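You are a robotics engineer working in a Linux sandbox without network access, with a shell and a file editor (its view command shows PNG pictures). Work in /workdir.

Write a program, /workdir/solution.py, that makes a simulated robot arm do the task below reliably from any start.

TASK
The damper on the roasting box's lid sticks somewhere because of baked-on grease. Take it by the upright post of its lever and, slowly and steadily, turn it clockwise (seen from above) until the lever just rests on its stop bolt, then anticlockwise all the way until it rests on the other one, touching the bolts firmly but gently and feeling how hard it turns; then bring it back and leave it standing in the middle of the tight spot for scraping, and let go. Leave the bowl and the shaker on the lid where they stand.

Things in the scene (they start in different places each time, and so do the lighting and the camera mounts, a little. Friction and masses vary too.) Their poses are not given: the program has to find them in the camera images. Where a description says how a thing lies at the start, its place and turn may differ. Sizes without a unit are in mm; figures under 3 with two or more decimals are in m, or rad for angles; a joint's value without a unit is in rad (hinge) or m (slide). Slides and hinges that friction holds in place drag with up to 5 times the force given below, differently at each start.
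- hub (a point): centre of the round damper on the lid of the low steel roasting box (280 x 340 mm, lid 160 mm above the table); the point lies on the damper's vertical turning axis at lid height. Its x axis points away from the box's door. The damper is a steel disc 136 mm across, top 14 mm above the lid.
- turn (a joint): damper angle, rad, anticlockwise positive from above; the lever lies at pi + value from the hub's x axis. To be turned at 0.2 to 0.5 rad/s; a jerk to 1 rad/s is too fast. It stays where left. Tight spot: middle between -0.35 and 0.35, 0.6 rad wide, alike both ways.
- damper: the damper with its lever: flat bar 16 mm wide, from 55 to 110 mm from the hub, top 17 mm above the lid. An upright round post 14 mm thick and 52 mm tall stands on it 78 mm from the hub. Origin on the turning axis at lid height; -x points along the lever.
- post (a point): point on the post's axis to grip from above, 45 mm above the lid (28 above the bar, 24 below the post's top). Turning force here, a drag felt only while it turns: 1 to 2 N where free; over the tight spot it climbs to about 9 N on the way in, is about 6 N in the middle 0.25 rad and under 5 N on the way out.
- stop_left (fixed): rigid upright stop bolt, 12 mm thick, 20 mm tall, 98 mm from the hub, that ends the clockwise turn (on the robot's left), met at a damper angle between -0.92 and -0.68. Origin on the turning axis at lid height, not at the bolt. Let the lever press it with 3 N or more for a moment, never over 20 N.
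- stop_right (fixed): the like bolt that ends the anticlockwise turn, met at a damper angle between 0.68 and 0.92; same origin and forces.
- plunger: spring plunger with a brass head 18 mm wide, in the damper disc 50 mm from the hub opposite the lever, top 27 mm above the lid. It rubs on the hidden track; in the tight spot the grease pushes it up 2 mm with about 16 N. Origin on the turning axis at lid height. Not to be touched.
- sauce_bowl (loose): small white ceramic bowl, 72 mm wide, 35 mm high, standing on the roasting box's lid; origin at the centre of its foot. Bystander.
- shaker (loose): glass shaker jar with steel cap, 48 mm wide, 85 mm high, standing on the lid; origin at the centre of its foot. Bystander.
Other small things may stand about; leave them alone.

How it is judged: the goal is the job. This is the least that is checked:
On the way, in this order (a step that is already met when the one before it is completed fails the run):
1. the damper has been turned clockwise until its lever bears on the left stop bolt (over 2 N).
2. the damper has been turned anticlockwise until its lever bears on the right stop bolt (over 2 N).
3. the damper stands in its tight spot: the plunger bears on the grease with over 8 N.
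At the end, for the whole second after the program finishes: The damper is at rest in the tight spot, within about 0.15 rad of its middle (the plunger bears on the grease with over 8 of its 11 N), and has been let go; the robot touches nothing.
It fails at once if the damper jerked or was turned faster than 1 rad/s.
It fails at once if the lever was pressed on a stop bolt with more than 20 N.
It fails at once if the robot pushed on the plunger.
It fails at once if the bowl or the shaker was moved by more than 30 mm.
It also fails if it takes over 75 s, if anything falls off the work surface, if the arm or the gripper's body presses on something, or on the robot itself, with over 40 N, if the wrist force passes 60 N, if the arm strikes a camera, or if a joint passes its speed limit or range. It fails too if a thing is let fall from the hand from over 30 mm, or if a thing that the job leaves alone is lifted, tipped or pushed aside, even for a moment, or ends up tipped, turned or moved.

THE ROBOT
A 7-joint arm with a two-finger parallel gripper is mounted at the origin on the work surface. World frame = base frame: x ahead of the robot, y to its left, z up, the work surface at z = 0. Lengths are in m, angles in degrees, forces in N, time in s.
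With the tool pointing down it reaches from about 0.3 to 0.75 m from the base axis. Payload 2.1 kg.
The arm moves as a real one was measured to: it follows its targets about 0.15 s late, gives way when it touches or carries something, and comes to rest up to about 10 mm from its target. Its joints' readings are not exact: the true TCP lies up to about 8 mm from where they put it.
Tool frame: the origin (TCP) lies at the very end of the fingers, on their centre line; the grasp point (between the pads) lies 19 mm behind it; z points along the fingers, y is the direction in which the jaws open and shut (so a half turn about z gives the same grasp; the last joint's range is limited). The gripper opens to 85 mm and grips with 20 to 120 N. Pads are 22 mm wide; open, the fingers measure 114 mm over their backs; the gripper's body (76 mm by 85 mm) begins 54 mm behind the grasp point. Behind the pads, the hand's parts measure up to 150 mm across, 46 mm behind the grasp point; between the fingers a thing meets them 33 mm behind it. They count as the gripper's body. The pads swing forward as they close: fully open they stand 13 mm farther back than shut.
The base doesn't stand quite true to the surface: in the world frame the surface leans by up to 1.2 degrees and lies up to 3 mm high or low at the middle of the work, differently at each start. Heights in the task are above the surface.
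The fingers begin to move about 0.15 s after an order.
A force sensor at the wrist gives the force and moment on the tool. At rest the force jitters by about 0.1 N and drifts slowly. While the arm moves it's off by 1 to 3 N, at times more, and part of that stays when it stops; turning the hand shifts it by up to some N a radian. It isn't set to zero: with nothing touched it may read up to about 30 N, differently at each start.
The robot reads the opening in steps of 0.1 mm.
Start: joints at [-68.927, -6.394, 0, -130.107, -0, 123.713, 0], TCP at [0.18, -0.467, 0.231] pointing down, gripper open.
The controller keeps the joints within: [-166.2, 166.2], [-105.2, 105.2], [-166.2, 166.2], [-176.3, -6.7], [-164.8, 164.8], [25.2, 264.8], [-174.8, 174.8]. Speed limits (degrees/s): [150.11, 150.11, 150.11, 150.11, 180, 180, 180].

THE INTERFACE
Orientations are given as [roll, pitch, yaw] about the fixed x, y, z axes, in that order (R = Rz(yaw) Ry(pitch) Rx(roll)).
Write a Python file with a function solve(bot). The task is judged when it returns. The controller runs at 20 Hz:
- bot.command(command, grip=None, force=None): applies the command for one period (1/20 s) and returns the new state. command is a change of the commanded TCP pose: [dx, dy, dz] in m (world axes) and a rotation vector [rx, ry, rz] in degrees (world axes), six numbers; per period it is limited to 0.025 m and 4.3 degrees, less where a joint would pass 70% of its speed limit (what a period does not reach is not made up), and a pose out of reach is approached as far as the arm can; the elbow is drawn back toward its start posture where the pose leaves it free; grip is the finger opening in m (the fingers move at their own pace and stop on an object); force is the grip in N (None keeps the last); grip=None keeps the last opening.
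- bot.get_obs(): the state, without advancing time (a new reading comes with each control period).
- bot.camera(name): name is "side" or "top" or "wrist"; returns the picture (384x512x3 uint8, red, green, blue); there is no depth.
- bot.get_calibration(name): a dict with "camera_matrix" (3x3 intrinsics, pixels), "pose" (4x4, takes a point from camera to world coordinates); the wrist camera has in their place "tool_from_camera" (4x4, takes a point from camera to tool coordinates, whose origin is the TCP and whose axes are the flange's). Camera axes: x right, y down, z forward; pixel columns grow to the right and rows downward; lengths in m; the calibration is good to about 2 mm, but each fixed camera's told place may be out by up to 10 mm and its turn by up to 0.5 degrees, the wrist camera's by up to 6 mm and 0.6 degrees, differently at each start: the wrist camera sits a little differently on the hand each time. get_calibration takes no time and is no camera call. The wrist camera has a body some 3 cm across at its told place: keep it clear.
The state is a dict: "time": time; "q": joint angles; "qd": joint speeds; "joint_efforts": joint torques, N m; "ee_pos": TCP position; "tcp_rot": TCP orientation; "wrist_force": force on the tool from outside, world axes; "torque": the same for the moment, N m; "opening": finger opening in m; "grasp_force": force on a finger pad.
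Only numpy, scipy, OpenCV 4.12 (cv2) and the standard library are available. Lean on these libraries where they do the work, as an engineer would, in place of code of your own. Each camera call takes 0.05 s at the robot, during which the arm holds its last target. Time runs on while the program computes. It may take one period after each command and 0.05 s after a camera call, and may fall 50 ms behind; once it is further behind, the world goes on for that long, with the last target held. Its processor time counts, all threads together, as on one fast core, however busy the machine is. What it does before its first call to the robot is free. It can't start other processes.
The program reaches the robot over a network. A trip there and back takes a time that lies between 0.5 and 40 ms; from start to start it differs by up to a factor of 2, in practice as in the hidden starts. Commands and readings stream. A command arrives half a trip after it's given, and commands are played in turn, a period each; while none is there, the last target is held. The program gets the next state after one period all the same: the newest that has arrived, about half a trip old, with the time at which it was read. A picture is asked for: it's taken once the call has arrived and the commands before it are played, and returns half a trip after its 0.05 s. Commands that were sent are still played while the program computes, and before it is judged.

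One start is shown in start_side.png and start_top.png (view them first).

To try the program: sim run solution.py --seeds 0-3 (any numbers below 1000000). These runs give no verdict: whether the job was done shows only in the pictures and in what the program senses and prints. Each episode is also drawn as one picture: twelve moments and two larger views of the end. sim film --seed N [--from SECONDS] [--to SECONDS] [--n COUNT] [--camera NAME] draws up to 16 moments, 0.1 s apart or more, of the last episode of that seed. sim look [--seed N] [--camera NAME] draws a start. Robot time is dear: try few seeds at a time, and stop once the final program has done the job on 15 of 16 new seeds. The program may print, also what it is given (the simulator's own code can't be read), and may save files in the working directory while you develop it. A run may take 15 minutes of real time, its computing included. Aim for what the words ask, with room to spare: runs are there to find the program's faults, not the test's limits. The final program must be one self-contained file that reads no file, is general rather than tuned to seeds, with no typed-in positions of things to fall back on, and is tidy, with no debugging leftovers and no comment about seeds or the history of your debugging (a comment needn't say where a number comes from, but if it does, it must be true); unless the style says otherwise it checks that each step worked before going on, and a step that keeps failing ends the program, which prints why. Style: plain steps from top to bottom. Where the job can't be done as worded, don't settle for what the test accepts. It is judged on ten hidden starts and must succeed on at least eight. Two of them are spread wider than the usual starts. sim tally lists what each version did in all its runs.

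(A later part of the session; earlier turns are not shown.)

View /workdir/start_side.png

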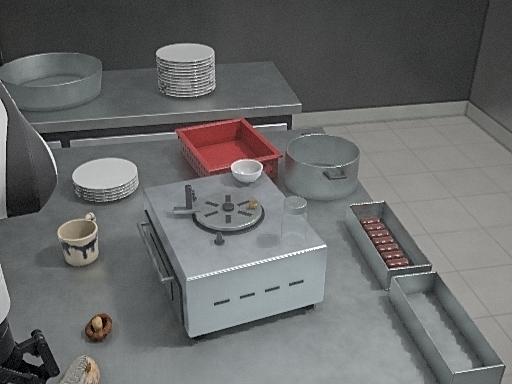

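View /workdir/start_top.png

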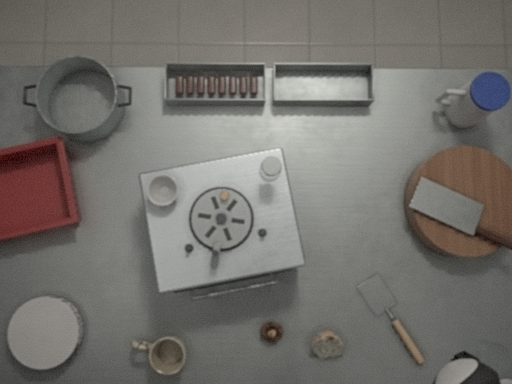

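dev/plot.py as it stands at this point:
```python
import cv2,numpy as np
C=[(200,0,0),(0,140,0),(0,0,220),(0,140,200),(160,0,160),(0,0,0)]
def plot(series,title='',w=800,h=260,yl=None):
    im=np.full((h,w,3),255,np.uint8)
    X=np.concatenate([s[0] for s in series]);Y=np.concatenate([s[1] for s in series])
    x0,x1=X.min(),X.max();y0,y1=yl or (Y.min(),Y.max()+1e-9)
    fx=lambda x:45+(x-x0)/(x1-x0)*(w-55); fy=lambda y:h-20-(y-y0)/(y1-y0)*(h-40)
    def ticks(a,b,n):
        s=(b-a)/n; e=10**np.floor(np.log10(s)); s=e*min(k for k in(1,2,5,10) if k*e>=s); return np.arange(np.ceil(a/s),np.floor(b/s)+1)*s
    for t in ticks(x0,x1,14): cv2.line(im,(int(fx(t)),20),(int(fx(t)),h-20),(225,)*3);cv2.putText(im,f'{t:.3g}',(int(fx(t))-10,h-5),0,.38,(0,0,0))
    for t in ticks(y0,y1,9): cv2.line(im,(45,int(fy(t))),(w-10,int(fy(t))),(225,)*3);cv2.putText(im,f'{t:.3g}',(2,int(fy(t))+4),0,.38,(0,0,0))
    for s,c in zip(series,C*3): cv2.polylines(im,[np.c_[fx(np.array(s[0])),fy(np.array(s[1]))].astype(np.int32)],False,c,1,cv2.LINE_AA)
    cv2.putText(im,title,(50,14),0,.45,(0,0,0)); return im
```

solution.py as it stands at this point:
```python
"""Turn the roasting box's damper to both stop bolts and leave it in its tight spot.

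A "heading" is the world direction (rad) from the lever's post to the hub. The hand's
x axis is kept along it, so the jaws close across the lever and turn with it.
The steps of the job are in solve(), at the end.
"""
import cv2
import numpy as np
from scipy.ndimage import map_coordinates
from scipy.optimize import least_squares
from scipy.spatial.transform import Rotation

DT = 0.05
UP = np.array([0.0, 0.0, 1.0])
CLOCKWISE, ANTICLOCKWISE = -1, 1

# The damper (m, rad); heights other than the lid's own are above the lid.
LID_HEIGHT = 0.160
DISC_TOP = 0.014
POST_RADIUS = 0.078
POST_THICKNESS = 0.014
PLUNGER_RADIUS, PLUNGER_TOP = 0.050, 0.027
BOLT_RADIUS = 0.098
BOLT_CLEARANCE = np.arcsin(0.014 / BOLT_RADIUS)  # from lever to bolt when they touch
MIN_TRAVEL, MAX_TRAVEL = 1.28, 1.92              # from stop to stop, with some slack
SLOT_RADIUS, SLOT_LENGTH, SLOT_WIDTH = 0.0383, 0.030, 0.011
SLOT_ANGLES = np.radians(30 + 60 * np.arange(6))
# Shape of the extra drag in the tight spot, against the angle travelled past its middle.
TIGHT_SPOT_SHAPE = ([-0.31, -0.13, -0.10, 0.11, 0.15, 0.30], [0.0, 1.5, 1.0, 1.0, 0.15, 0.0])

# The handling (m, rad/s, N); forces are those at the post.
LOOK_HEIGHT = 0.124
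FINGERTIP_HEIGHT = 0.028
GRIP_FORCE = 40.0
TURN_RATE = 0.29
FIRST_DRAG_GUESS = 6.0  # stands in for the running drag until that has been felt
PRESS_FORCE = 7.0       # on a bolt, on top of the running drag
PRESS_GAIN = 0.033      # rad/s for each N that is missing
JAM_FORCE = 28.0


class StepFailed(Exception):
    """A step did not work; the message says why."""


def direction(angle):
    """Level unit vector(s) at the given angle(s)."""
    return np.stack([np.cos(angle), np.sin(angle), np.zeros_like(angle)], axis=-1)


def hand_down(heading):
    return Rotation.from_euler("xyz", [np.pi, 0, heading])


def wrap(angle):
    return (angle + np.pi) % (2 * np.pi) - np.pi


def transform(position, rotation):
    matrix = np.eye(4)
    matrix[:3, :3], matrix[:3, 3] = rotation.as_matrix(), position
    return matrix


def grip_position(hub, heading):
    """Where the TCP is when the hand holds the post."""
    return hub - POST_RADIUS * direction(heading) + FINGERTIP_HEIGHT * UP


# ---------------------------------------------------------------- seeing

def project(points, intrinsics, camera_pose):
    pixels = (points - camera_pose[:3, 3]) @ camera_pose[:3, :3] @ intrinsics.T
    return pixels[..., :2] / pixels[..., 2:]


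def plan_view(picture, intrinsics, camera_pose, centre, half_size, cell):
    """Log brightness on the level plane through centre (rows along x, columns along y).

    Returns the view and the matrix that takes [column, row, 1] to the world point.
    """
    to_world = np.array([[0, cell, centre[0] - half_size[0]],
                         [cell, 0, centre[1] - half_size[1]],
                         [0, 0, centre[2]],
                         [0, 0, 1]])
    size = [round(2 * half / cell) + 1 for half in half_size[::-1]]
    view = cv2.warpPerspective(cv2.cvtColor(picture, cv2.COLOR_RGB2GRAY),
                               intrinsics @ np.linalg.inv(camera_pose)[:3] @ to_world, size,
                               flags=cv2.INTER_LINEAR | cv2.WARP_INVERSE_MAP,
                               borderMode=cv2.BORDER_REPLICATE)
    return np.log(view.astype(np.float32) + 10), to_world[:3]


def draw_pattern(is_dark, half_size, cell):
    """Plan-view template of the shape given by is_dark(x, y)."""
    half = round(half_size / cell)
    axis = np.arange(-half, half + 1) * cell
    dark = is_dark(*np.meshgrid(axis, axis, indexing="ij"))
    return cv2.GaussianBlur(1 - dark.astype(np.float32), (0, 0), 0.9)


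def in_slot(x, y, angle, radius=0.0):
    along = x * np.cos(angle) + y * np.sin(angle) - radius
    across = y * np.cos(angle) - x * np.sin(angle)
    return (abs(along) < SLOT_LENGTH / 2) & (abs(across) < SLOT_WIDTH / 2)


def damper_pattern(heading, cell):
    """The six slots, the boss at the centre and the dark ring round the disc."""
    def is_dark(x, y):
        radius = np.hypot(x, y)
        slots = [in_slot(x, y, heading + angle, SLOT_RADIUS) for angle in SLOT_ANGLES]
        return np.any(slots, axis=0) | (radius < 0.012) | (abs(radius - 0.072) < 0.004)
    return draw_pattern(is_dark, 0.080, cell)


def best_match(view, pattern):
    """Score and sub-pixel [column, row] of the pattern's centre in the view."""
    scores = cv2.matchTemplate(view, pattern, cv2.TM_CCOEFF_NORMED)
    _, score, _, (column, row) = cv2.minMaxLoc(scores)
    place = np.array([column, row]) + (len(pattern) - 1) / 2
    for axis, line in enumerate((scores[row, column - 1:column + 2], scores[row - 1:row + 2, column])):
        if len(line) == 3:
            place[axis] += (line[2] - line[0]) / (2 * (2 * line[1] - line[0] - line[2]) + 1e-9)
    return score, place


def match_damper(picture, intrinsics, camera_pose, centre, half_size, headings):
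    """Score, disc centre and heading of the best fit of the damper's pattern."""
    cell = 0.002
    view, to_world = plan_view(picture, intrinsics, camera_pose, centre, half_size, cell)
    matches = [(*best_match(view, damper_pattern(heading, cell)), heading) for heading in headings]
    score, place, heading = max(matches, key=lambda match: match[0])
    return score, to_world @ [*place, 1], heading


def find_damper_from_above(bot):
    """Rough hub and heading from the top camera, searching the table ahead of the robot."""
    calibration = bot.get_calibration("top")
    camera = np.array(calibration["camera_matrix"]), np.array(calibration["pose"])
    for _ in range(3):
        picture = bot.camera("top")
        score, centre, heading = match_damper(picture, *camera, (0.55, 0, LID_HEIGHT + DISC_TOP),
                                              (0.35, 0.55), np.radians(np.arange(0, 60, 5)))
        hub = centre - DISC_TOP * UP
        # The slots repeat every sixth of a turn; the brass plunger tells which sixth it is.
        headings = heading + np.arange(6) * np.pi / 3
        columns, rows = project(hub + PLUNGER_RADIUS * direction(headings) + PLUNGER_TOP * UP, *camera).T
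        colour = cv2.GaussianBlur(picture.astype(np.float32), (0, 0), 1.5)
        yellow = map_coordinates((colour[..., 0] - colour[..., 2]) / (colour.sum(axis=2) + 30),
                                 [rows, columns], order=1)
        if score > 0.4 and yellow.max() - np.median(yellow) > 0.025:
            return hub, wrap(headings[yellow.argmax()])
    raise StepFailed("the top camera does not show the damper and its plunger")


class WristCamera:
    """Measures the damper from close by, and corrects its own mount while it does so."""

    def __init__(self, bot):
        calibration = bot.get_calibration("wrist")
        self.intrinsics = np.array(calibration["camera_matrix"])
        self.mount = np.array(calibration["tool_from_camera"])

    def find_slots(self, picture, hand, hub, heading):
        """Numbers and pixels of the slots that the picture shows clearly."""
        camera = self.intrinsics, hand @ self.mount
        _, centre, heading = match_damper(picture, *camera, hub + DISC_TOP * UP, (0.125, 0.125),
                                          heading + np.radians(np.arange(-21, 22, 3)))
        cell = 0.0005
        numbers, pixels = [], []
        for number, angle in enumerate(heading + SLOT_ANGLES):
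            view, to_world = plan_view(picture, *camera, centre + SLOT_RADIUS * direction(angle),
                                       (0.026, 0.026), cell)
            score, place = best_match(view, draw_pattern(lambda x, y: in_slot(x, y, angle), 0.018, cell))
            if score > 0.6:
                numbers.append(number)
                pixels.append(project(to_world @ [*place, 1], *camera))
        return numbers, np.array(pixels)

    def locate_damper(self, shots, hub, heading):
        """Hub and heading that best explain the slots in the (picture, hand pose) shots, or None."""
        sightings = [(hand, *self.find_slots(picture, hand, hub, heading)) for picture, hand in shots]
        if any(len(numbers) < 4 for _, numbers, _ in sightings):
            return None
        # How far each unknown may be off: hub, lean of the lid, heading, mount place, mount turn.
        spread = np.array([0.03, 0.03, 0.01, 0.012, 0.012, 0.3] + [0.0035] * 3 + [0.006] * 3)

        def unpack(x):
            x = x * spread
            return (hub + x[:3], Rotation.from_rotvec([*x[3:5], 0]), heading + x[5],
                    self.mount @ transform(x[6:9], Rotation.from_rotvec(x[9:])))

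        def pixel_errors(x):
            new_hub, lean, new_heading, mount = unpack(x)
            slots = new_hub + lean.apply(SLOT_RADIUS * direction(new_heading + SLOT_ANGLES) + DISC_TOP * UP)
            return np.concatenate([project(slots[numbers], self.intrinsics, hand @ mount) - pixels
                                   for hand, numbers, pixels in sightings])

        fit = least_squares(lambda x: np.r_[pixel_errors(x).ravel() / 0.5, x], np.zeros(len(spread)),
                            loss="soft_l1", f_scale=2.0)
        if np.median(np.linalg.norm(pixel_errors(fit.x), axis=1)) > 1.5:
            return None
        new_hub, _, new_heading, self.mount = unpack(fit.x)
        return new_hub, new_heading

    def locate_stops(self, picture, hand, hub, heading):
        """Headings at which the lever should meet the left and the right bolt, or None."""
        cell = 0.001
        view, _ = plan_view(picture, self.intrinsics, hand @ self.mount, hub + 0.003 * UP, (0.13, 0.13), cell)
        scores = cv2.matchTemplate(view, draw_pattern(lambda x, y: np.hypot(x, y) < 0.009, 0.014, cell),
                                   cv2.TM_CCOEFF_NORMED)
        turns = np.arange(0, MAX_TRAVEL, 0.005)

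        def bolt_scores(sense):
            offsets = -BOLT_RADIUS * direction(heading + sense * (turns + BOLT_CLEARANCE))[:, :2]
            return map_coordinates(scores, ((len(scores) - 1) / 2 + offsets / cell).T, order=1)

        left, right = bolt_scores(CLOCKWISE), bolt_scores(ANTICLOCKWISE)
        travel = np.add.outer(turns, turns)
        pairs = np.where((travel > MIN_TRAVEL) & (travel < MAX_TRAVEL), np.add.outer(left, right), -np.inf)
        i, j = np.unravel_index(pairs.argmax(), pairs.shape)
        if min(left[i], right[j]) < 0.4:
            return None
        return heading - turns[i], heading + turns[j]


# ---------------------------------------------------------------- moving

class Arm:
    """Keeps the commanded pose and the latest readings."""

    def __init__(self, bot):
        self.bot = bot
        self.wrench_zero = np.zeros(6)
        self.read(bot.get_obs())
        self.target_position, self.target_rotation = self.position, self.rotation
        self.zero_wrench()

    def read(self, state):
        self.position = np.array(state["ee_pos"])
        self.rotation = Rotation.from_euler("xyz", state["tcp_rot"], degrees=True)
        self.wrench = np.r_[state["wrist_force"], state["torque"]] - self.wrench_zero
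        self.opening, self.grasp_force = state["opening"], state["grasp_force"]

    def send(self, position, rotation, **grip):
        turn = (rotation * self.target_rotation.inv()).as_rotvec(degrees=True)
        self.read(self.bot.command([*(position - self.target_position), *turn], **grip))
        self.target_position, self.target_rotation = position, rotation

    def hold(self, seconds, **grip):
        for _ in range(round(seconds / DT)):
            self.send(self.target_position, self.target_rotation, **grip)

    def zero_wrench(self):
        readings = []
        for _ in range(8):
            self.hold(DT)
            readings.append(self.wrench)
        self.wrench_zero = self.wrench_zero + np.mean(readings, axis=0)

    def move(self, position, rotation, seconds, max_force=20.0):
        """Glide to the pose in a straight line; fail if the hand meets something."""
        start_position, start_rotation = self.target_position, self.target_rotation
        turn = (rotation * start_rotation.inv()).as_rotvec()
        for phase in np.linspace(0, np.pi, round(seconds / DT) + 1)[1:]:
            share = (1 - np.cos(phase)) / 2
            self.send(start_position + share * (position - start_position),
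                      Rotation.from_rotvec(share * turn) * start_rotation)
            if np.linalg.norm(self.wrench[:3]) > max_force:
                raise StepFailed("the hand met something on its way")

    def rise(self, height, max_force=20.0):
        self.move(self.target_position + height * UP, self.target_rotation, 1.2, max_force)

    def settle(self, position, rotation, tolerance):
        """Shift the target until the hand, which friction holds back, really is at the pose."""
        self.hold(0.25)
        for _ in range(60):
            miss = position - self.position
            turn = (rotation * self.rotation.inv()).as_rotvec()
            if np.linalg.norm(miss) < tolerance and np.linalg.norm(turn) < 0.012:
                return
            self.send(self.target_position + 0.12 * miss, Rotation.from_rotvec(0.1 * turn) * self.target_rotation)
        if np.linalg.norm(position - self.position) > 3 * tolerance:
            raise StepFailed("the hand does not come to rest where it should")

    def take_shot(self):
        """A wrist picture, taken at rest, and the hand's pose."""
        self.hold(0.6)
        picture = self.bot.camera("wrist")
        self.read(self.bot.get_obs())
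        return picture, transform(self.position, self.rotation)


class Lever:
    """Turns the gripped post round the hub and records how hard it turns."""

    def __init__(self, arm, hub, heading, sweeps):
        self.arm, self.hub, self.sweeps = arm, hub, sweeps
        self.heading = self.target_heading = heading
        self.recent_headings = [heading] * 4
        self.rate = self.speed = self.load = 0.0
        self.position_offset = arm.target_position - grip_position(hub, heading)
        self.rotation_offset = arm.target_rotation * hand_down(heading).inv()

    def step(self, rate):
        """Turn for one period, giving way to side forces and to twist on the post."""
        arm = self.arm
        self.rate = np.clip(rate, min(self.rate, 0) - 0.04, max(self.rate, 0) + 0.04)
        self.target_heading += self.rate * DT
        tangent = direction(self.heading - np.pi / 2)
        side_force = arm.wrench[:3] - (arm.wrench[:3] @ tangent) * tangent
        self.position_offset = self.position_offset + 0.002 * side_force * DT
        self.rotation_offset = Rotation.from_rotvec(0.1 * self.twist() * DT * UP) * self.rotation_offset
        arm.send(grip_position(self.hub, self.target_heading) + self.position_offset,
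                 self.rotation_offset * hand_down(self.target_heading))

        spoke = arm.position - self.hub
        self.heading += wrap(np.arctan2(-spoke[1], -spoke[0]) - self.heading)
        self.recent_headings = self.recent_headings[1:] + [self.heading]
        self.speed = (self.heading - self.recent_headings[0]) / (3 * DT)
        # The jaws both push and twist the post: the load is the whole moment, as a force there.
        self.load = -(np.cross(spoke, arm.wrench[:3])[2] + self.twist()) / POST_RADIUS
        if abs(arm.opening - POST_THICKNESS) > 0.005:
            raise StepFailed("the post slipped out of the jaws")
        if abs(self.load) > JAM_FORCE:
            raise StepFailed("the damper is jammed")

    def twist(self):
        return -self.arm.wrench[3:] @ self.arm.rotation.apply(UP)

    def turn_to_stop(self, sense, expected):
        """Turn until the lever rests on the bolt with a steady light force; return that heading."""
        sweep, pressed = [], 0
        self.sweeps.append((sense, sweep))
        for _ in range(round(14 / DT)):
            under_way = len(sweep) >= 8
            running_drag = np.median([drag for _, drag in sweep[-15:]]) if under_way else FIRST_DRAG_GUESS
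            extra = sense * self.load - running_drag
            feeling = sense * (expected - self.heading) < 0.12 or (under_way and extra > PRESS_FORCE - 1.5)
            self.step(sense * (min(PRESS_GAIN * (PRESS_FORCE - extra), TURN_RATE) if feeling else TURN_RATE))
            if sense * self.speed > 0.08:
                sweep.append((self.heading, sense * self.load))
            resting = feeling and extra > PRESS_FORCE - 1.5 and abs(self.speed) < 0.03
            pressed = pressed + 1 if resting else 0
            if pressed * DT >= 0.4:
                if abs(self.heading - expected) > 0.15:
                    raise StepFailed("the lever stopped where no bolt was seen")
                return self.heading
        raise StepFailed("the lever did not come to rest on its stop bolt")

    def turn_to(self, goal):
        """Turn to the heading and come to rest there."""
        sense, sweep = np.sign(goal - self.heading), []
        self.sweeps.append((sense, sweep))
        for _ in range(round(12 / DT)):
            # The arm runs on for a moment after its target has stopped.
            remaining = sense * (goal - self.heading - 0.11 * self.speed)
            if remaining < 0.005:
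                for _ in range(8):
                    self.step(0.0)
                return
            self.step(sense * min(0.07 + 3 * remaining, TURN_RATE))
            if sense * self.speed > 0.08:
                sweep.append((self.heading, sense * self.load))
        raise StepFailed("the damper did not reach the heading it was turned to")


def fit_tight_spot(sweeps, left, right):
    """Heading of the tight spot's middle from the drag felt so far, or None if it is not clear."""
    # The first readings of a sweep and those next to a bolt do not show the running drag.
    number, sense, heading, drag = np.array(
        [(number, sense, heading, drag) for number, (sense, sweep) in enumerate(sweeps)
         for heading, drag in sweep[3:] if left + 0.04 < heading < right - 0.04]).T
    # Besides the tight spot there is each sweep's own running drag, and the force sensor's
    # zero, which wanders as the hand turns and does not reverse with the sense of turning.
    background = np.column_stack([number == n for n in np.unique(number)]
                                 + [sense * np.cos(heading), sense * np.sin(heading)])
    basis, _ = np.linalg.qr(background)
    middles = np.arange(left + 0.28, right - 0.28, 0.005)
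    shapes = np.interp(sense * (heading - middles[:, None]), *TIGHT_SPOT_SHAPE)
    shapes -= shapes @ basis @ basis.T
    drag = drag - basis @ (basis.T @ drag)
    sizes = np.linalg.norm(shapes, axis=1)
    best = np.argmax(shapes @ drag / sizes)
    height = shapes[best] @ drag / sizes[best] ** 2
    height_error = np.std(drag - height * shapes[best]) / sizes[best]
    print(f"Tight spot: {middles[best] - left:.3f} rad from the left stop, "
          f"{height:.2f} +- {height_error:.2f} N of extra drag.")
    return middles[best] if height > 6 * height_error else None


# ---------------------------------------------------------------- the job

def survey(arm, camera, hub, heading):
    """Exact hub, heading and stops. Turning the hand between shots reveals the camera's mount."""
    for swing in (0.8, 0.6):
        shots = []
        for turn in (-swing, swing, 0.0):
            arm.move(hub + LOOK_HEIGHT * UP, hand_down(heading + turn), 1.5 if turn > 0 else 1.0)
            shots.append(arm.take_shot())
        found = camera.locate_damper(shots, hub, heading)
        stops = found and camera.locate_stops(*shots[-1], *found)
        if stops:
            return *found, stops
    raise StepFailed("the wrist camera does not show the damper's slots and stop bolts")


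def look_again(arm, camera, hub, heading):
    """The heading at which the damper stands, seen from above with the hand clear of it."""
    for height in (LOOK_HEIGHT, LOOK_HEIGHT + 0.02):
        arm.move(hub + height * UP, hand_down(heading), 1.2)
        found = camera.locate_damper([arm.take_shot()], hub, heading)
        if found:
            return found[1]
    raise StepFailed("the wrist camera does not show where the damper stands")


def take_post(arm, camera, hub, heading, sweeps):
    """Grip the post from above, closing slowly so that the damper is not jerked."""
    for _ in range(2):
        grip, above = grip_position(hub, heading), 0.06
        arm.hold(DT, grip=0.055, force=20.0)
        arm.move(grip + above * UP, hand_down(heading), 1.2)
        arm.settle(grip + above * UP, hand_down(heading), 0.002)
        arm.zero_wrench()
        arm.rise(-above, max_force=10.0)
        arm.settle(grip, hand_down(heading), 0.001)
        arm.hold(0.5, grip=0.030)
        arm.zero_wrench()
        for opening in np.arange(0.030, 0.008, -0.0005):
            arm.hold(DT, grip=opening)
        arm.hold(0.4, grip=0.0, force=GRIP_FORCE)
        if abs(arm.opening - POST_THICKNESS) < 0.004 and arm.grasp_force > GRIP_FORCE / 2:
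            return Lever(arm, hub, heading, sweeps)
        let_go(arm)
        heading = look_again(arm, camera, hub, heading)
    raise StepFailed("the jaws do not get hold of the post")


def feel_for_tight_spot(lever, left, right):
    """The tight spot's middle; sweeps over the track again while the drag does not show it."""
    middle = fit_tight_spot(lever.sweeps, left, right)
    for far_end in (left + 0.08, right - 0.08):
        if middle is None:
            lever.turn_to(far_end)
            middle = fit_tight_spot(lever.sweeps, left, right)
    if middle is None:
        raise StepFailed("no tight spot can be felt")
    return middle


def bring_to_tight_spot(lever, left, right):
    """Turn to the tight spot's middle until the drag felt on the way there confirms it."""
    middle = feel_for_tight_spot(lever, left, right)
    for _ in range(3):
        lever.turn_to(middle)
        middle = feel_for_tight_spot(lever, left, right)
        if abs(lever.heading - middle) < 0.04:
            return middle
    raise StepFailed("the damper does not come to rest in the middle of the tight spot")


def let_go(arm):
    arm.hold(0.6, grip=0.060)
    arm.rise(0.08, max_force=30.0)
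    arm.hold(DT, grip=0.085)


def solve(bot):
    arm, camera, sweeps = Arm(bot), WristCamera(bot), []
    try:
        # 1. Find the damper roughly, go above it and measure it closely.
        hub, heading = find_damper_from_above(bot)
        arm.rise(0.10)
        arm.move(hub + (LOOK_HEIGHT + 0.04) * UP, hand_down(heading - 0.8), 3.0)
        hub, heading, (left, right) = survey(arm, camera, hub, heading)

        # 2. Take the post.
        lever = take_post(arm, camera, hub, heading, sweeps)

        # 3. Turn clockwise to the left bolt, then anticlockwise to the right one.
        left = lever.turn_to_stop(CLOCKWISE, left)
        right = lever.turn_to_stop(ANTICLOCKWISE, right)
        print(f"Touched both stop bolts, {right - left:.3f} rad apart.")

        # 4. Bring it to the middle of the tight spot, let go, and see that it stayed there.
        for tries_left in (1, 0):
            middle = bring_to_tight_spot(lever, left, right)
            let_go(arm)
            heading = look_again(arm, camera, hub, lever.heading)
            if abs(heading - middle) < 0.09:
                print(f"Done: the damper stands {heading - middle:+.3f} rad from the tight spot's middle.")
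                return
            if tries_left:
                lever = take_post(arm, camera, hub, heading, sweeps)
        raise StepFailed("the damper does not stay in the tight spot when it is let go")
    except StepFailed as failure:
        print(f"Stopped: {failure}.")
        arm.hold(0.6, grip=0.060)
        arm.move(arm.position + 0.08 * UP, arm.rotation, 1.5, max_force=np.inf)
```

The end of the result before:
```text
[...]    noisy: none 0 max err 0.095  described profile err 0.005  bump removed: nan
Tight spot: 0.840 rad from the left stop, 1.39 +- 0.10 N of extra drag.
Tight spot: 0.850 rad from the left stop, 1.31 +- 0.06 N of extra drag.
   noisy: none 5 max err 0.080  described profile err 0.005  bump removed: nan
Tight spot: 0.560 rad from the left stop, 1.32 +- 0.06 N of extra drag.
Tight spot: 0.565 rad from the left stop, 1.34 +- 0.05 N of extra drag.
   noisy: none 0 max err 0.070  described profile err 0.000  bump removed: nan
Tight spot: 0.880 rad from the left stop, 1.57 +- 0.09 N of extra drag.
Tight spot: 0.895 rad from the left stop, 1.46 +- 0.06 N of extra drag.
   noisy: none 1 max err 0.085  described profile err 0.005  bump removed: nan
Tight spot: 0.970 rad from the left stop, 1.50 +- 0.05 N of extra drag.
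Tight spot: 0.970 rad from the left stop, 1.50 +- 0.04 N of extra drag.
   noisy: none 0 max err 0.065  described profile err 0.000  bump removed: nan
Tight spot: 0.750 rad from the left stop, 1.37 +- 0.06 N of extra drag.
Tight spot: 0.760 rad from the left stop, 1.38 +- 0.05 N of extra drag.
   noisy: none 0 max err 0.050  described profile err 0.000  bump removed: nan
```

```bash
cd /workdir; cat > dev/a10.py <<'E'
import sys,pickle,glob,os; sys.path.insert(0,'.')
from solution import *
from plot import plot
R=[]
for f in sorted(glob.glob('data/s_*')):
    d=pickle.load(open(f,'rb')); I=d['info']; hub,h0,_=I['survey']; S=d['states']; g=lambda k:np.array([x[k] for x in S]); T=g('time'); L=np.array(d['log'])
    r=g('ee_pos')-hub; a=np.arctan2(-r[:,1],-r[:,0]); F=g('wrist_force'); row=[]
    for lo,hi,z in ((L[0,0]-2,L[0,0],0),(L[-1,0]-.3,L[-1,0]+1.5,-1)):
        k=(T>lo)&(T<hi); Ft=((F[k]-F[k][z])*direction(a[k]-np.pi/2)).sum(1)
        row.append(plot([(T[k],Ft),(T[k],(a[k]-a[k][0])*78),(T[k],np.gradient(g('opening')[k],T[k])*100),(T[k],g('grasp_force')[k]/10)],f[7:-4]+' Ft, hand mm, d(open) cm/s, grasp/10',470,230,yl=(-6,8)))
    R.append(np.hstack(row)); print(f,'hand heading after grip - seen %.3f'%(L[0,1]-h0),'at release - mid %.3f'%(L[-1,1]-I['mid']), 'max|q7|',abs(g('q')[:,6]).max().round())
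cv2.imwrite('m.png',np.vstack([np.hstack(R[i:i+2]) for i in range(0,8,2)]))
E
python3 dev/a10.py
```

View /workdir/m.png

```text
data/s_-1.771.pkl hand heading after grip - seen 0.009 at release - mid 0.026 max|q7| 74.0
data/s_-3.169.pkl hand heading after grip - seen -0.032 at release - mid 0.016 max|q7| 71.0
data/s_-3.855.pkl hand heading after grip - seen -0.021 at release - mid 0.009 max|q7| 75.0
data/s_-4.068.pkl hand heading after grip - seen -0.009 at release - mid -0.027 max|q7| 83.0
data/s_-8.514.pkl hand heading after grip - seen -0.020 at release - mid 0.002 max|q7| 69.0
data/s_1.710.pkl hand heading after grip - seen -0.009 at release - mid -0.017 max|q7| 68.0
data/s_3.436.pkl hand heading after grip - seen -0.018 at release - mid -0.004 max|q7| 65.0
data/s_9.587.pkl hand heading after grip - seen 0.007 at release - mid -0.035 max|q7| 85.0
```

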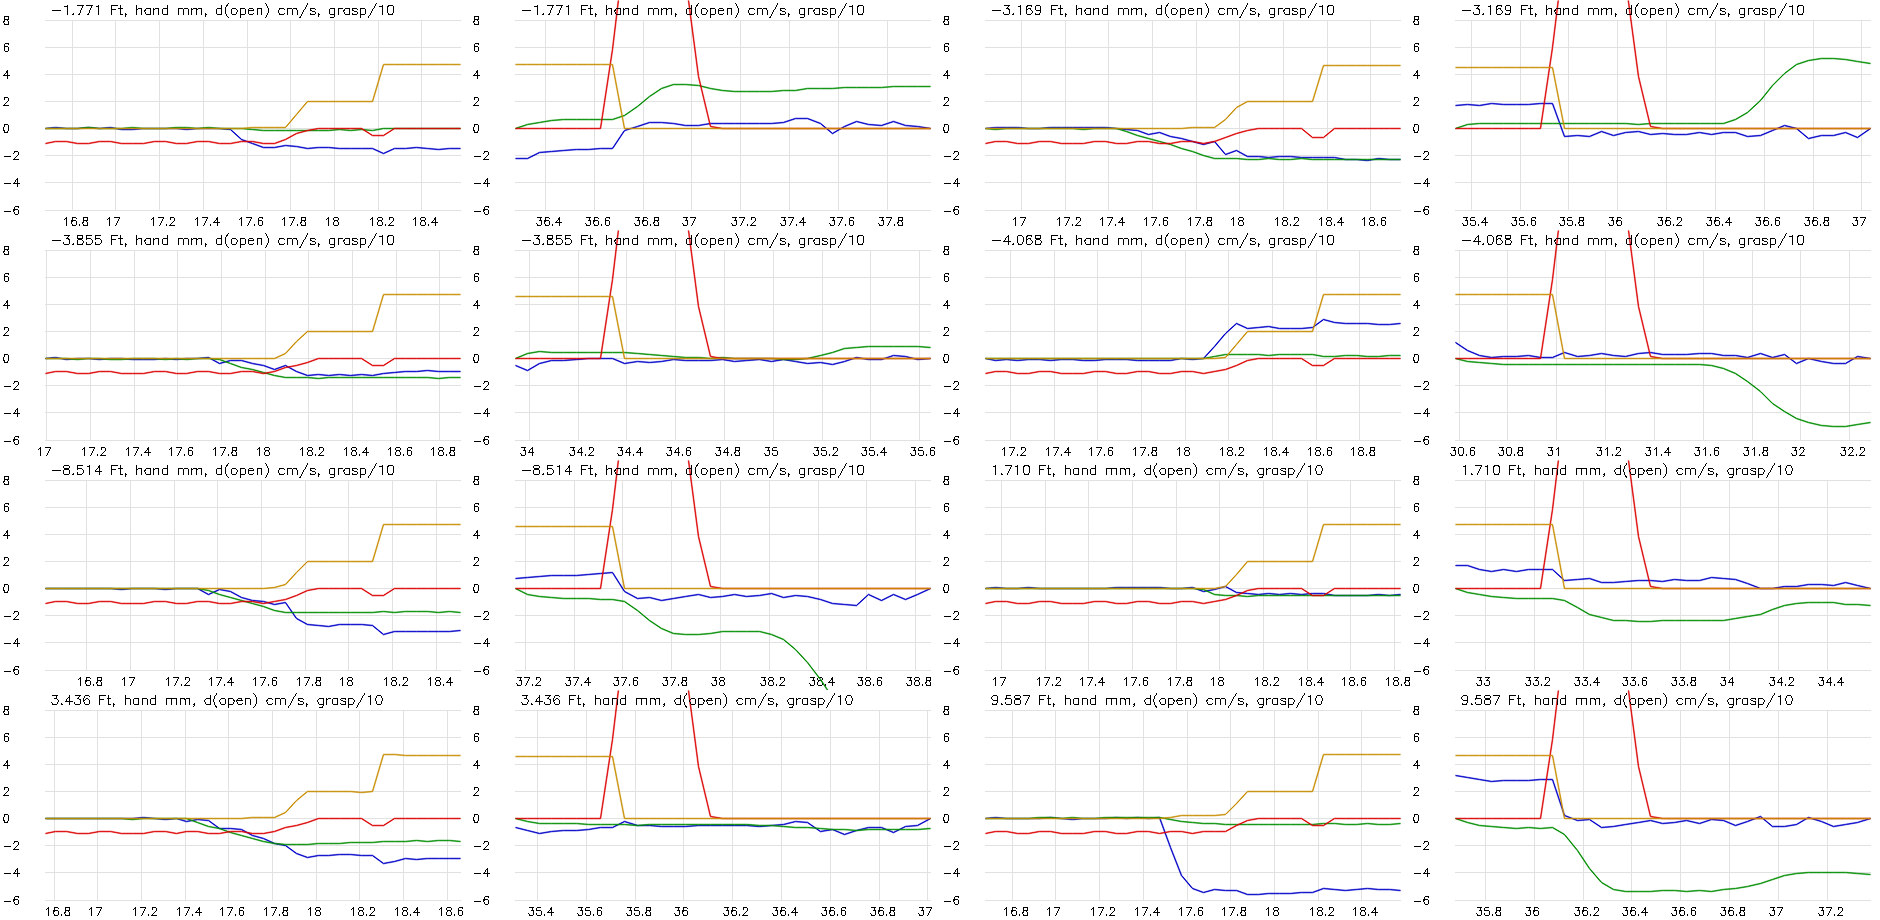

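```bash
cd /workdir; python3 - <<'E'
s=open('solution.py').read()
s=s.replace('''                    raise StepFailed("the lever stopped where no bolt was seen")
''','''                    raise StepFailed("the lever stopped where no bolt was seen")
                print(f"On the bolt, {self.heading - expected:+.3f} rad from where it was seen: "
                      f"{extra:.1f} N on top of {running_drag:.1f} N of running drag.")
''')
open('solution.py','w').write(s)
E
sim run solution.py --seeds 1000-1007 | grep -v drawn
```

```text
seed 1000: ran (36.67 s, 0.06 s of it while the program computed)
  peaks (forces smoothed over 0.04 s; joint_speed as a share of its limit): {'wrist_N': 6.59, 'joint_speed': 0.48}
  printed:
    On the bolt, -0.040 rad from where it was seen: 9.6 N on top of 3.4 N of running drag.
    On the bolt, -0.010 rad from where it was seen: 8.8 N on top of 4.2 N of running drag.
    Touched both stop bolts, 1.616 rad apart.
    Tight spot: 1.005 rad from the left stop, 1.67 +- 0.09 N of extra drag.
    Tight spot: 1.025 rad from the left stop, 1.64 +- 0.08 N of extra drag.
    Done: the damper stands +0.011 rad from the tight spot's middle.
seed 1001: ran (37.46 s, 0.05 s of it while the program computed)
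  peaks (forces smoothed over 0.04 s; joint_speed as a share of its limit): {'wrist_N': 10.47, 'joint_speed': 0.47}
  printed:
    On the bolt, -0.017 rad from where it was seen: 8.1 N on top of 4.4 N of running drag.
    On the bolt, +0.003 rad from where it was seen: 9.6 N on top of 4.2 N of running drag.
    Touched both stop bolts, 1.570 rad apart.
    Tight spot: 0.995 rad from the left stop, 1.49 +- 0.08 N of extra drag.
    Tight spot: 1.005 rad from the left stop, 1.40 +- 0.07 N of extra drag.
    Done: the damper stands +0.011 rad from the tight spot's middle.
seed 1002: ran (40.81 s, 0.05 s of it while the program computed)
  peaks (forces smoothed over 0.04 s; joint_speed as a share of its limit): {'wrist_N': 9.06, 'joint_speed': 0.47}
  printed:
    On the bolt, -0.015 rad from where it was seen: 9.2 N on top of 4.7 N of running drag.
    On the bolt, -0.005 rad from where it was seen: 9.8 N on top of 5.0 N of running drag.
    Touched both stop bolts, 1.640 rad apart.
    Tight spot: 0.665 rad from the left stop, 1.38 +- 0.06 N of extra drag.
    Tight spot: 0.670 rad from the left stop, 1.46 +- 0.05 N of extra drag.
    Done: the damper stands +0.007 rad from the tight spot's middle.
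seed 1003: ran (35.97 s, 0.06 s of it while the program computed)
  peaks (forces smoothed over 0.04 s; joint_speed as a share of its limit): {'wrist_N': 8.3, 'joint_speed': 0.48}
  printed:
    On the bolt, -0.017 rad from where it was seen: 9.9 N on top of 1.6 N of running drag.
    On the bolt, -0.012 rad from where it was seen: 9.1 N on top of 1.3 N of running drag.
    Touched both stop bolts, 1.520 rad apart.
    Tight spot: 0.895 rad from the left stop, 1.37 +- 0.10 N of extra drag.
    Tight spot: 0.905 rad from the left stop, 1.26 +- 0.06 N of extra drag.
    Done: the damper stands +0.016 rad from the tight spot's middle.
seed 1004: ran (39.21 s, 0.05 s of it while the program computed)
  peaks (forces smoothed over 0.04 s; joint_speed as a share of its limit): {'wrist_N': 9.35, 'joint_speed': 0.48}
  printed:
    On the bolt, -0.021 rad from where it was seen: 7.5 N on top of 3.6 N of running drag.
    On the bolt, -0.008 rad from where it was seen: 9.1 N on top of 2.9 N of running drag.
    Touched both stop bolts, 1.528 rad apart.
    Tight spot: 0.865 rad from the left stop, 1.39 +- 0.06 N of extra drag.
    Tight spot: 0.865 rad from the left stop, 1.48 +- 0.05 N of extra drag.
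    Done: the damper stands +0.020 rad from the tight spot's middle.
seed 1005: ran (39.71 s)
  peaks (forces smoothed over 0.04 s; joint_speed as a share of its limit): {'wrist_N': 8.27, 'joint_speed': 0.48}
  printed:
    On the bolt, -0.037 rad from where it was seen: 9.3 N on top of 4.7 N of running drag.
    On the bolt, -0.000 rad from where it was seen: 9.8 N on top of 4.0 N of running drag.
    Touched both stop bolts, 1.632 rad apart.
    Tight spot: 0.890 rad from the left stop, 1.44 +- 0.06 N of extra drag.
    Tight spot: 0.895 rad from the left stop, 1.46 +- 0.05 N of extra drag.
    Done: the damper stands +0.006 rad from the tight spot's middle.
seed 1006: ran (36.02 s, 0.06 s of it while the program computed)
  peaks (forces smoothed over 0.04 s; joint_speed as a share of its limit): {'wrist_N': 6.79, 'joint_speed': 0.48}
  printed:
    On the bolt, -0.002 rad from where it was seen: 9.6 N on top of 1.6 N of running drag.
    On the bolt, +0.004 rad from where it was seen: 10.1 N on top of 0.1 N of running drag.
    Touched both stop bolts, 1.552 rad apart.
    Tight spot: 1.040 rad from the left stop, 1.60 +- 0.09 N of extra drag.
    Tight spot: 1.055 rad from the left stop, 1.57 +- 0.07 N of extra drag.
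    Done: the damper stands -0.004 rad from the tight spot's middle.
seed 1007: ran (40.37 s, 0.06 s of it while the program computed)
  peaks (forces smoothed over 0.04 s; joint_speed as a share of its limit): {'wrist_N': 10.39, 'joint_speed': 0.48}
  printed:
    On the bolt, -0.011 rad from where it was seen: 8.6 N on top of 8.7 N of running drag.
    On the bolt, -0.022 rad from where it was seen: 8.2 N on top of 7.2 N of running drag.
    Touched both stop bolts, 1.644 rad apart.
    Tight spot: 0.570 rad from the left stop, 1.48 +- 0.07 N of extra drag.
    Tight spot: 0.570 rad from the left stop, 1.67 +- 0.05 N of extra drag.
    Done: the damper stands +0.014 rad from the tight spot's middle.
8 run
```

```bash
cd /workdir; sim run solution.py --seeds 1008-1015 | grep -v drawn; sim tally; ls -t pics | head -16; python3 -c "
import cv2,glob,numpy as np
fs=sorted(glob.glob('pics/film_*_10??.png'),key=lambda f:f[-8:]); print(len(fs))
I=[cv2.resize(cv2.imread(f)[675:],(640,240),interpolation=cv2.INTER_AREA) for f in fs]; I+=[I[0]*0]*2
cv2.imwrite('m.png',np.vstack([np.hstack(I[i:i+3]) for i in range(0,18,3)]))"
```

View /workdir/m.png

```text
seed 1008: ran (40.21 s, 0.05 s of it while the program computed)
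  peaks (forces smoothed over 0.04 s; joint_speed as a share of its limit): {'wrist_N': 7.52, 'joint_speed': 0.48}
  printed:
    On the bolt, -0.030 rad from where it was seen: 9.3 N on top of 0.1 N of running drag.
    On the bolt, +0.006 rad from where it was seen: 10.0 N on top of -0.1 N of running drag.
    Touched both stop bolts, 1.771 rad apart.
    Tight spot: 0.535 rad from the left stop, 1.63 +- 0.06 N of extra drag.
    Tight spot: 0.540 rad from the left stop, 1.65 +- 0.05 N of extra drag.
    Done: the damper stands +0.005 rad from the tight spot's middle.
seed 1009: ran (40.19 s, 0.08 s of it while the program computed)
  peaks (forces smoothed over 0.04 s; joint_speed as a share of its limit): {'wrist_N': 8.36, 'joint_speed': 0.48}
  printed:
    On the bolt, -0.012 rad from where it was seen: 9.7 N on top of 6.9 N of running drag.
    On the bolt, -0.005 rad from where it was seen: 8.6 N on top of 4.4 N of running drag.
    Touched both stop bolts, 1.732 rad apart.
    Tight spot: 0.900 rad from the left stop, 1.61 +- 0.05 N of extra drag.
    Tight spot: 0.900 rad from the left stop, 1.60 +- 0.04 N of extra drag.
    Done: the damper stands +0.023 rad from the tight spot's middle.
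seed 1010: ran (40.27 s, 0.06 s of it while the program computed)
  peaks (forces smoothed over 0.04 s; joint_speed as a share of its limit): {'wrist_N': 9.52, 'joint_speed': 0.47}
  printed:
    On the bolt, -0.014 rad from where it was seen: 10.5 N on top of 2.5 N of running drag.
    On the bolt, -0.004 rad from where it was seen: 7.9 N on top of 3.9 N of running drag.
    Touched both stop bolts, 1.595 rad apart.
    Tight spot: 0.455 rad from the left stop, 1.52 +- 0.07 N of extra drag.
    Tight spot: 0.460 rad from the left stop, 1.53 +- 0.05 N of extra drag.
    Done: the damper stands +0.001 rad from the tight spot's middle.
seed 1011: ran (37.52 s, 0.06 s of it while the program computed)
  peaks (forces smoothed over 0.04 s; joint_speed as a share of its limit): {'wrist_N': 8.05, 'joint_speed': 0.48}
  printed:
    On the bolt, -0.021 rad from where it was seen: 8.2 N on top of 5.2 N of running drag.
    On the bolt, +0.008 rad from where it was seen: 9.3 N on top of 6.3 N of running drag.
    Touched both stop bolts, 1.723 rad apart.
    Tight spot: 1.155 rad from the left stop, 1.46 +- 0.08 N of extra drag.
    Tight spot: 1.175 rad from the left stop, 1.48 +- 0.07 N of extra drag.
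    Done: the damper stands -0.007 rad from the tight spot's middle.
seed 1012: ran (36.61 s)
  peaks (forces smoothed over 0.04 s; joint_speed as a share of its limit): {'wrist_N': 7.58, 'joint_speed': 0.48}
  printed:
    On the bolt, -0.035 rad from where it was seen: 9.7 N on top of 3.4 N of running drag.
    On the bolt, -0.007 rad from where it was seen: 8.9 N on top of 2.7 N of running drag.
    Touched both stop bolts, 1.493 rad apart.
    Tight spot: 0.910 rad from the left stop, 1.61 +- 0.08 N of extra drag.
    Tight spot: 0.920 rad from the left stop, 1.56 +- 0.07 N of extra drag.
    Done: the damper stands +0.022 rad from the tight spot's middle.
seed 1013: ran (41.97 s, 0.06 s of it while the program computed)
  peaks (forces smoothed over 0.04 s; joint_speed as a share of its limit): {'wrist_N': 7.09, 'joint_speed': 0.47}
  printed:
    On the bolt, -0.037 rad from where it was seen: 9.1 N on top of 6.3 N of running drag.
    On the bolt, +0.019 rad from where it was seen: 7.9 N on top of 4.2 N of running drag.
    Touched both stop bolts, 1.817 rad apart.
    Tight spot: 0.970 rad from the left stop, 1.43 +- 0.06 N of extra drag.
    Tight spot: 0.970 rad from the left stop, 1.51 +- 0.05 N of extra drag.
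    Done: the damper stands +0.013 rad from the tight spot's middle.
seed 1014: ran (36.52 s, 0.06 s of it while the program computed)
  peaks (forces smoothed over 0.04 s; joint_speed as a share of its limit): {'wrist_N': 7.88, 'joint_speed': 0.48}
  printed:
    On the bolt, -0.031 rad from where it was seen: 8.8 N on top of 4.4 N of running drag.
    On the bolt, +0.005 rad from where it was seen: 8.5 N on top of 8.3 N of running drag.
    Touched both stop bolts, 1.601 rad apart.
    Tight spot: 1.020 rad from the left stop, 1.50 +- 0.08 N of extra drag.
    Tight spot: 1.035 rad from the left stop, 1.62 +- 0.07 N of extra drag.
    Done: the damper stands +0.002 rad from the tight spot's middle.
seed 1015: ran (38.83 s, 0.07 s of it while the program computed)
  peaks (forces smoothed over 0.04 s; joint_speed as a share of its limit): {'wrist_N': 8.48, 'joint_speed': 0.48}
  printed:
    On the bolt, +0.008 rad from where it was seen: 9.8 N on top of -1.3 N of running drag.
    On the bolt, -0.011 rad from where it was seen: 10.2 N on top of 1.7 N of running drag.
    Touched both stop bolts, 1.561 rad apart.
    Tight spot: 0.905 rad from the left stop, 1.28 +- 0.06 N of extra drag.
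    Tight spot: 0.915 rad from the left stop, 1.25 +- 0.05 N of extra drag.
    Done: the damper stands -0.006 rad from the tight spot's middle.
8 run
version 1, dev/p0.py: 1 runs, on seeds 1; peak wrist force 0 N, highest fall 0 mm, largest shift of a thing to be left alone 0 mm
version 2, dev/p1.py: 3 runs, on seeds 1-3; peak wrist force 1 N, highest fall 0 mm, largest shift of a thing to be left alone 0 mm
version 3, dev/p2.py: 3 runs, on seeds 1-3; peak wrist force 11 N, highest fall 0 mm, largest shift of a thing to be left alone 0 mm
version 4, dev/p3.py: 4 runs, on seeds 3-6; peak wrist force 9 N, highest fall 0 mm, largest shift of a thing to be left alone 0 mm
version 5, dev/p3.py: 4 runs, on seeds 13,17-18,22; peak wrist force 11 N, highest fall 0 mm, largest shift of a thing to be left alone 0 mm
version 6, solution.py as it stands: 16 runs, on seeds 1000-1015; peak wrist force 10 N, highest fall 0 mm, largest shift of a thing to be left alone 0 mm
film_31_1015.png
film_31_1014.png
film_31_1013.png
film_31_1012.png
film_31_1011.png
film_31_1010.png
film_31_1009.png
film_31_1008.png
film_23_1007.png
film_23_1006.png
film_23_1005.png
film_23_1004.png
film_23_1003.png
film_23_1002.png
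film_23_1001.png
film_23_1000.png
16
```

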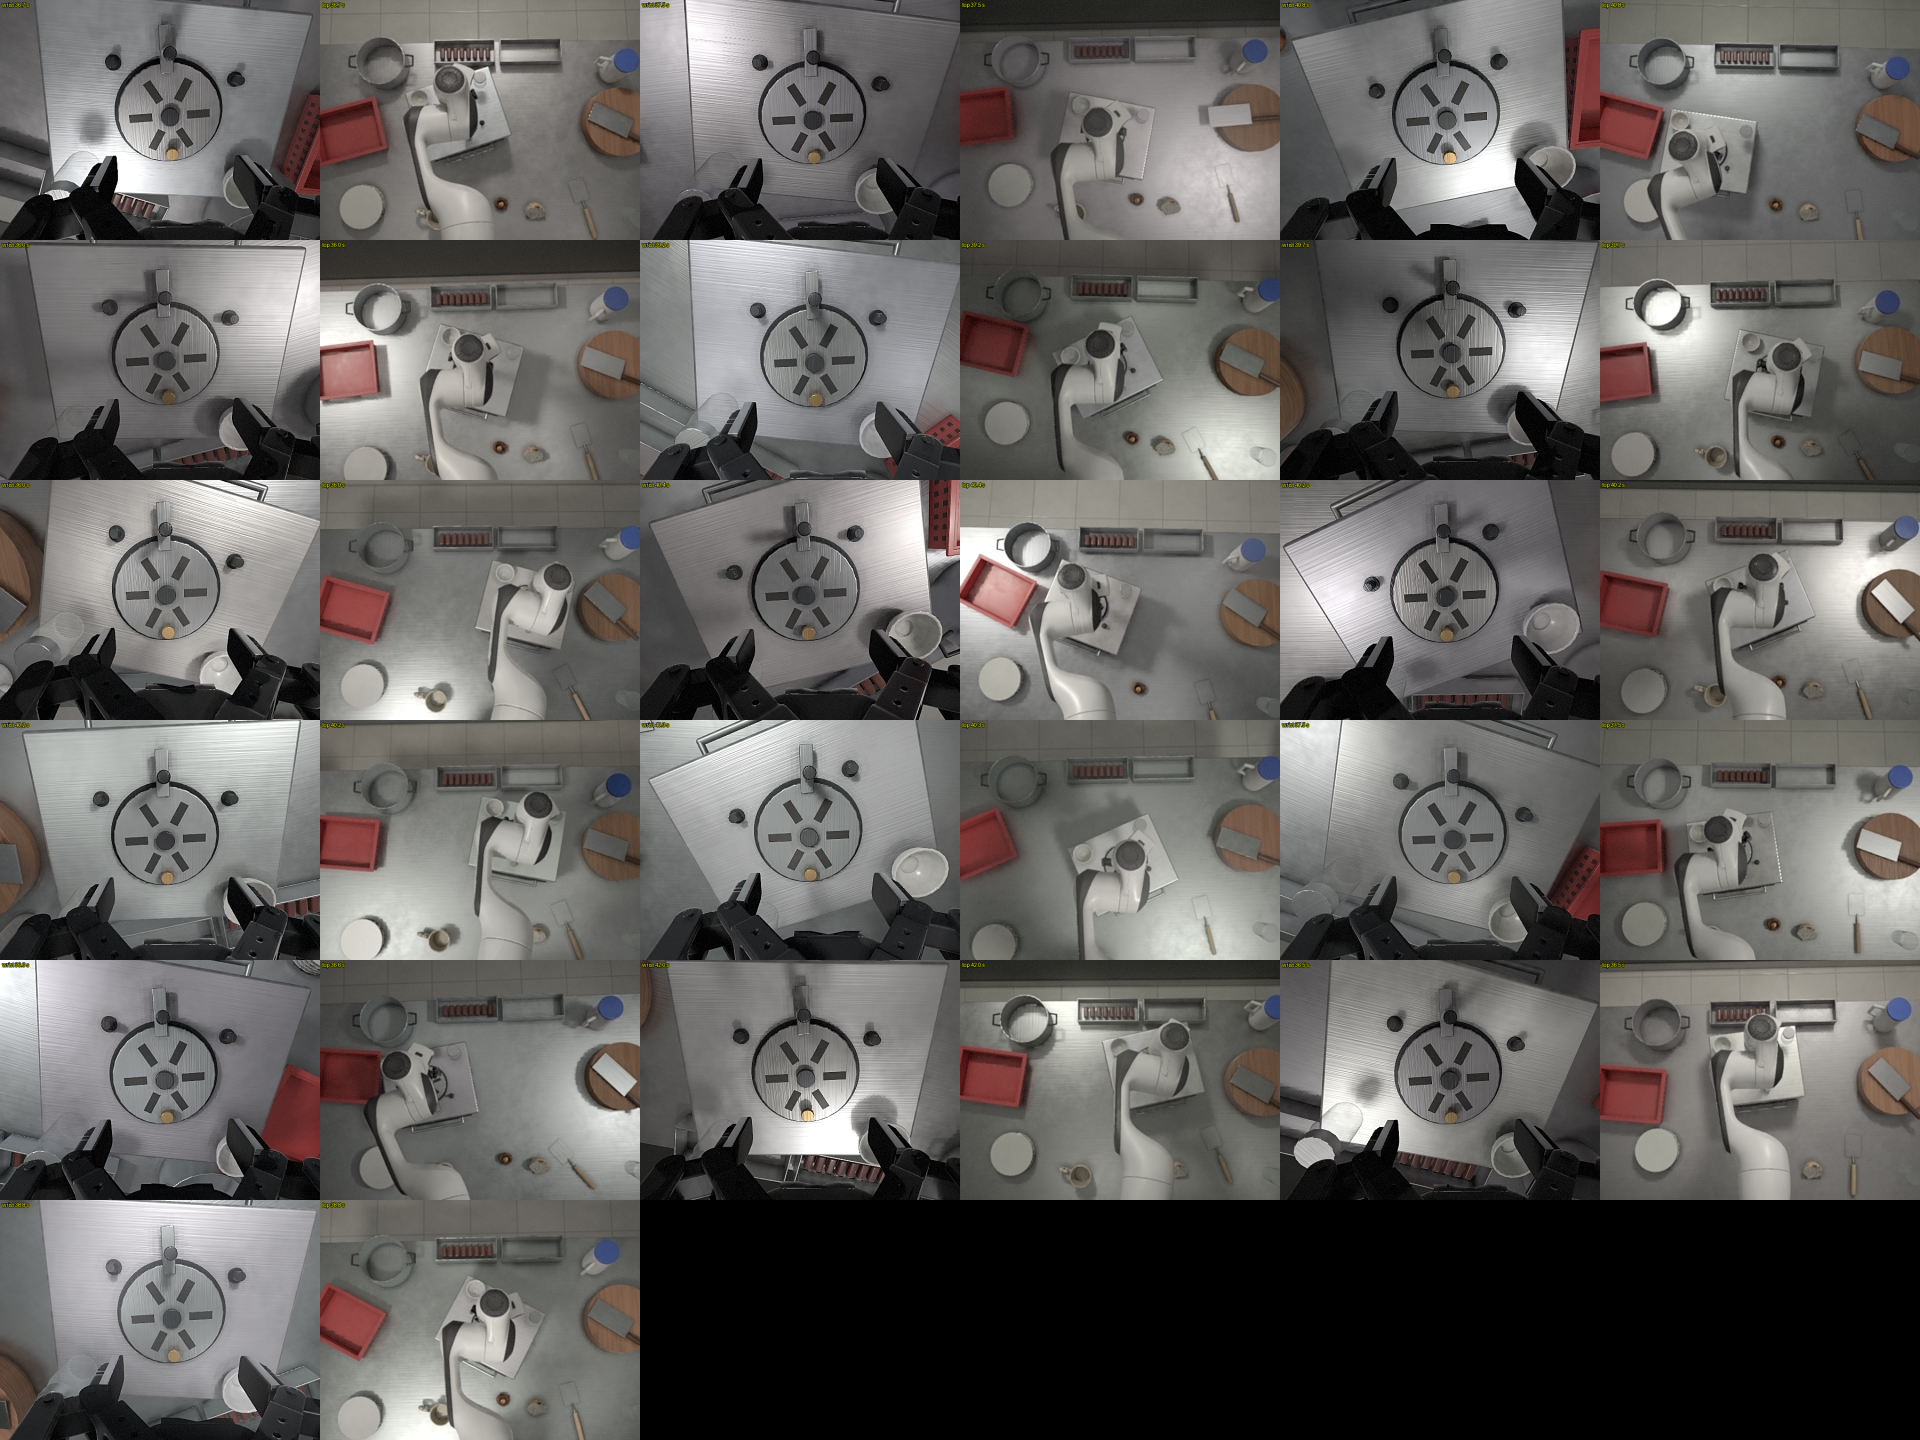

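```bash
cd /workdir; grep -nE "DEV|pickle|open\(|seed|LOG" solution.py; grep -n "^import\|^from" solution.py; wc -l solution.py; sed -n '/def turn_to_stop/,/^def survey/p' solution.py
```

```text
7:import cv2
8:import numpy as np
9:from scipy.ndimage import map_coordinates
10:from scipy.optimize import least_squares
11:from scipy.spatial.transform import Rotation
504 solution.py
    def turn_to_stop(self, sense, expected):
        """Turn until the lever rests on the bolt with a steady light force; return that heading."""
        sweep, pressed = [], 0
        self.sweeps.append((sense, sweep))
        for _ in range(round(14 / DT)):
            under_way = len(sweep) >= 8
            running_drag = np.median([drag for _, drag in sweep[-15:]]) if under_way else FIRST_DRAG_GUESS
            extra = sense * self.load - running_drag
            feeling = sense * (expected - self.heading) < 0.12 or (under_way and extra > PRESS_FORCE - 1.5)
            self.step(sense * (min(PRESS_GAIN * (PRESS_FORCE - extra), TURN_RATE) if feeling else TURN_RATE))
            if sense * self.speed > 0.08:
                sweep.append((self.heading, sense * self.load))
            resting = feeling and extra > PRESS_FORCE - 1.5 and abs(self.speed) < 0.03
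            pressed = pressed + 1 if resting else 0
            if pressed * DT >= 0.4:
                if abs(self.heading - expected) > 0.15:
                    raise StepFailed("the lever stopped where no bolt was seen")
                print(f"On the bolt, {self.heading - expected:+.3f} rad from where it was seen: "
                      f"{extra:.1f} N on top of {running_drag:.1f} N of running drag.")
                return self.heading
        raise StepFailed("the lever did not come to rest on its stop bolt")

    def turn_to(self, goal):
        """Turn to the heading and come to rest there."""
        sense, sweep = np.sign(goal - self.heading), []
        self.sweeps.append((sense, sweep))
        for _ in range(round(12 / DT)):
            # The arm runs on for a moment after its target has stopped.
            remaining = sense * (goal - self.heading - 0.11 * self.speed)
            if remaining < 0.005:
                for _ in range(8):
                    self.step(0.0)
                return
            self.step(sense * min(0.07 + 3 * remaining, TURN_RATE))
            if sense * self.speed > 0.08:
                sweep.append((self.heading, sense * self.load))
        raise StepFailed("the damper did not reach the heading it was turned to")


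def fit_tight_spot(sweeps, left, right):
    """Heading of the tight spot's middle from the drag felt so far, or None if it is not clear."""
    # The first readings of a sweep and those next to a bolt do not show the running drag.
    number, sense, heading, drag = np.array(
        [(number, sense, heading, drag) for number, (sense, sweep) in enumerate(sweeps)
         for heading, drag in sweep[3:] if left + 0.04 < heading < right - 0.04]).T
    # Besides the tight spot there is each sweep's own running drag, and the force sensor's
    # zero, which wanders as the hand turns and does not reverse with the sense of turning.
    background = np.column_stack([number == n for n in np.unique(number)]
                                 + [sense * np.cos(heading), sense * np.sin(heading)])
    basis, _ = np.linalg.qr(background)
    middles = np.arange(left + 0.28, right - 0.28, 0.005)
    shapes = np.interp(sense * (heading - middles[:, None]), *TIGHT_SPOT_SHAPE)
    shapes -= shapes @ basis @ basis.T
    drag = drag - basis @ (basis.T @ drag)
    sizes = np.linalg.norm(shapes, axis=1)
    best = np.argmax(shapes @ drag / sizes)
    height = shapes[best] @ drag / sizes[best] ** 2
    height_error = np.std(drag - height * shapes[best]) / sizes[best]
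    print(f"Tight spot: {middles[best] - left:.3f} rad from the left stop, "
          f"{height:.2f} +- {height_error:.2f} N of extra drag.")
    return middles[best] if height > 6 * height_error else None


# ---------------------------------------------------------------- the job

def survey(arm, camera, hub, heading):
```

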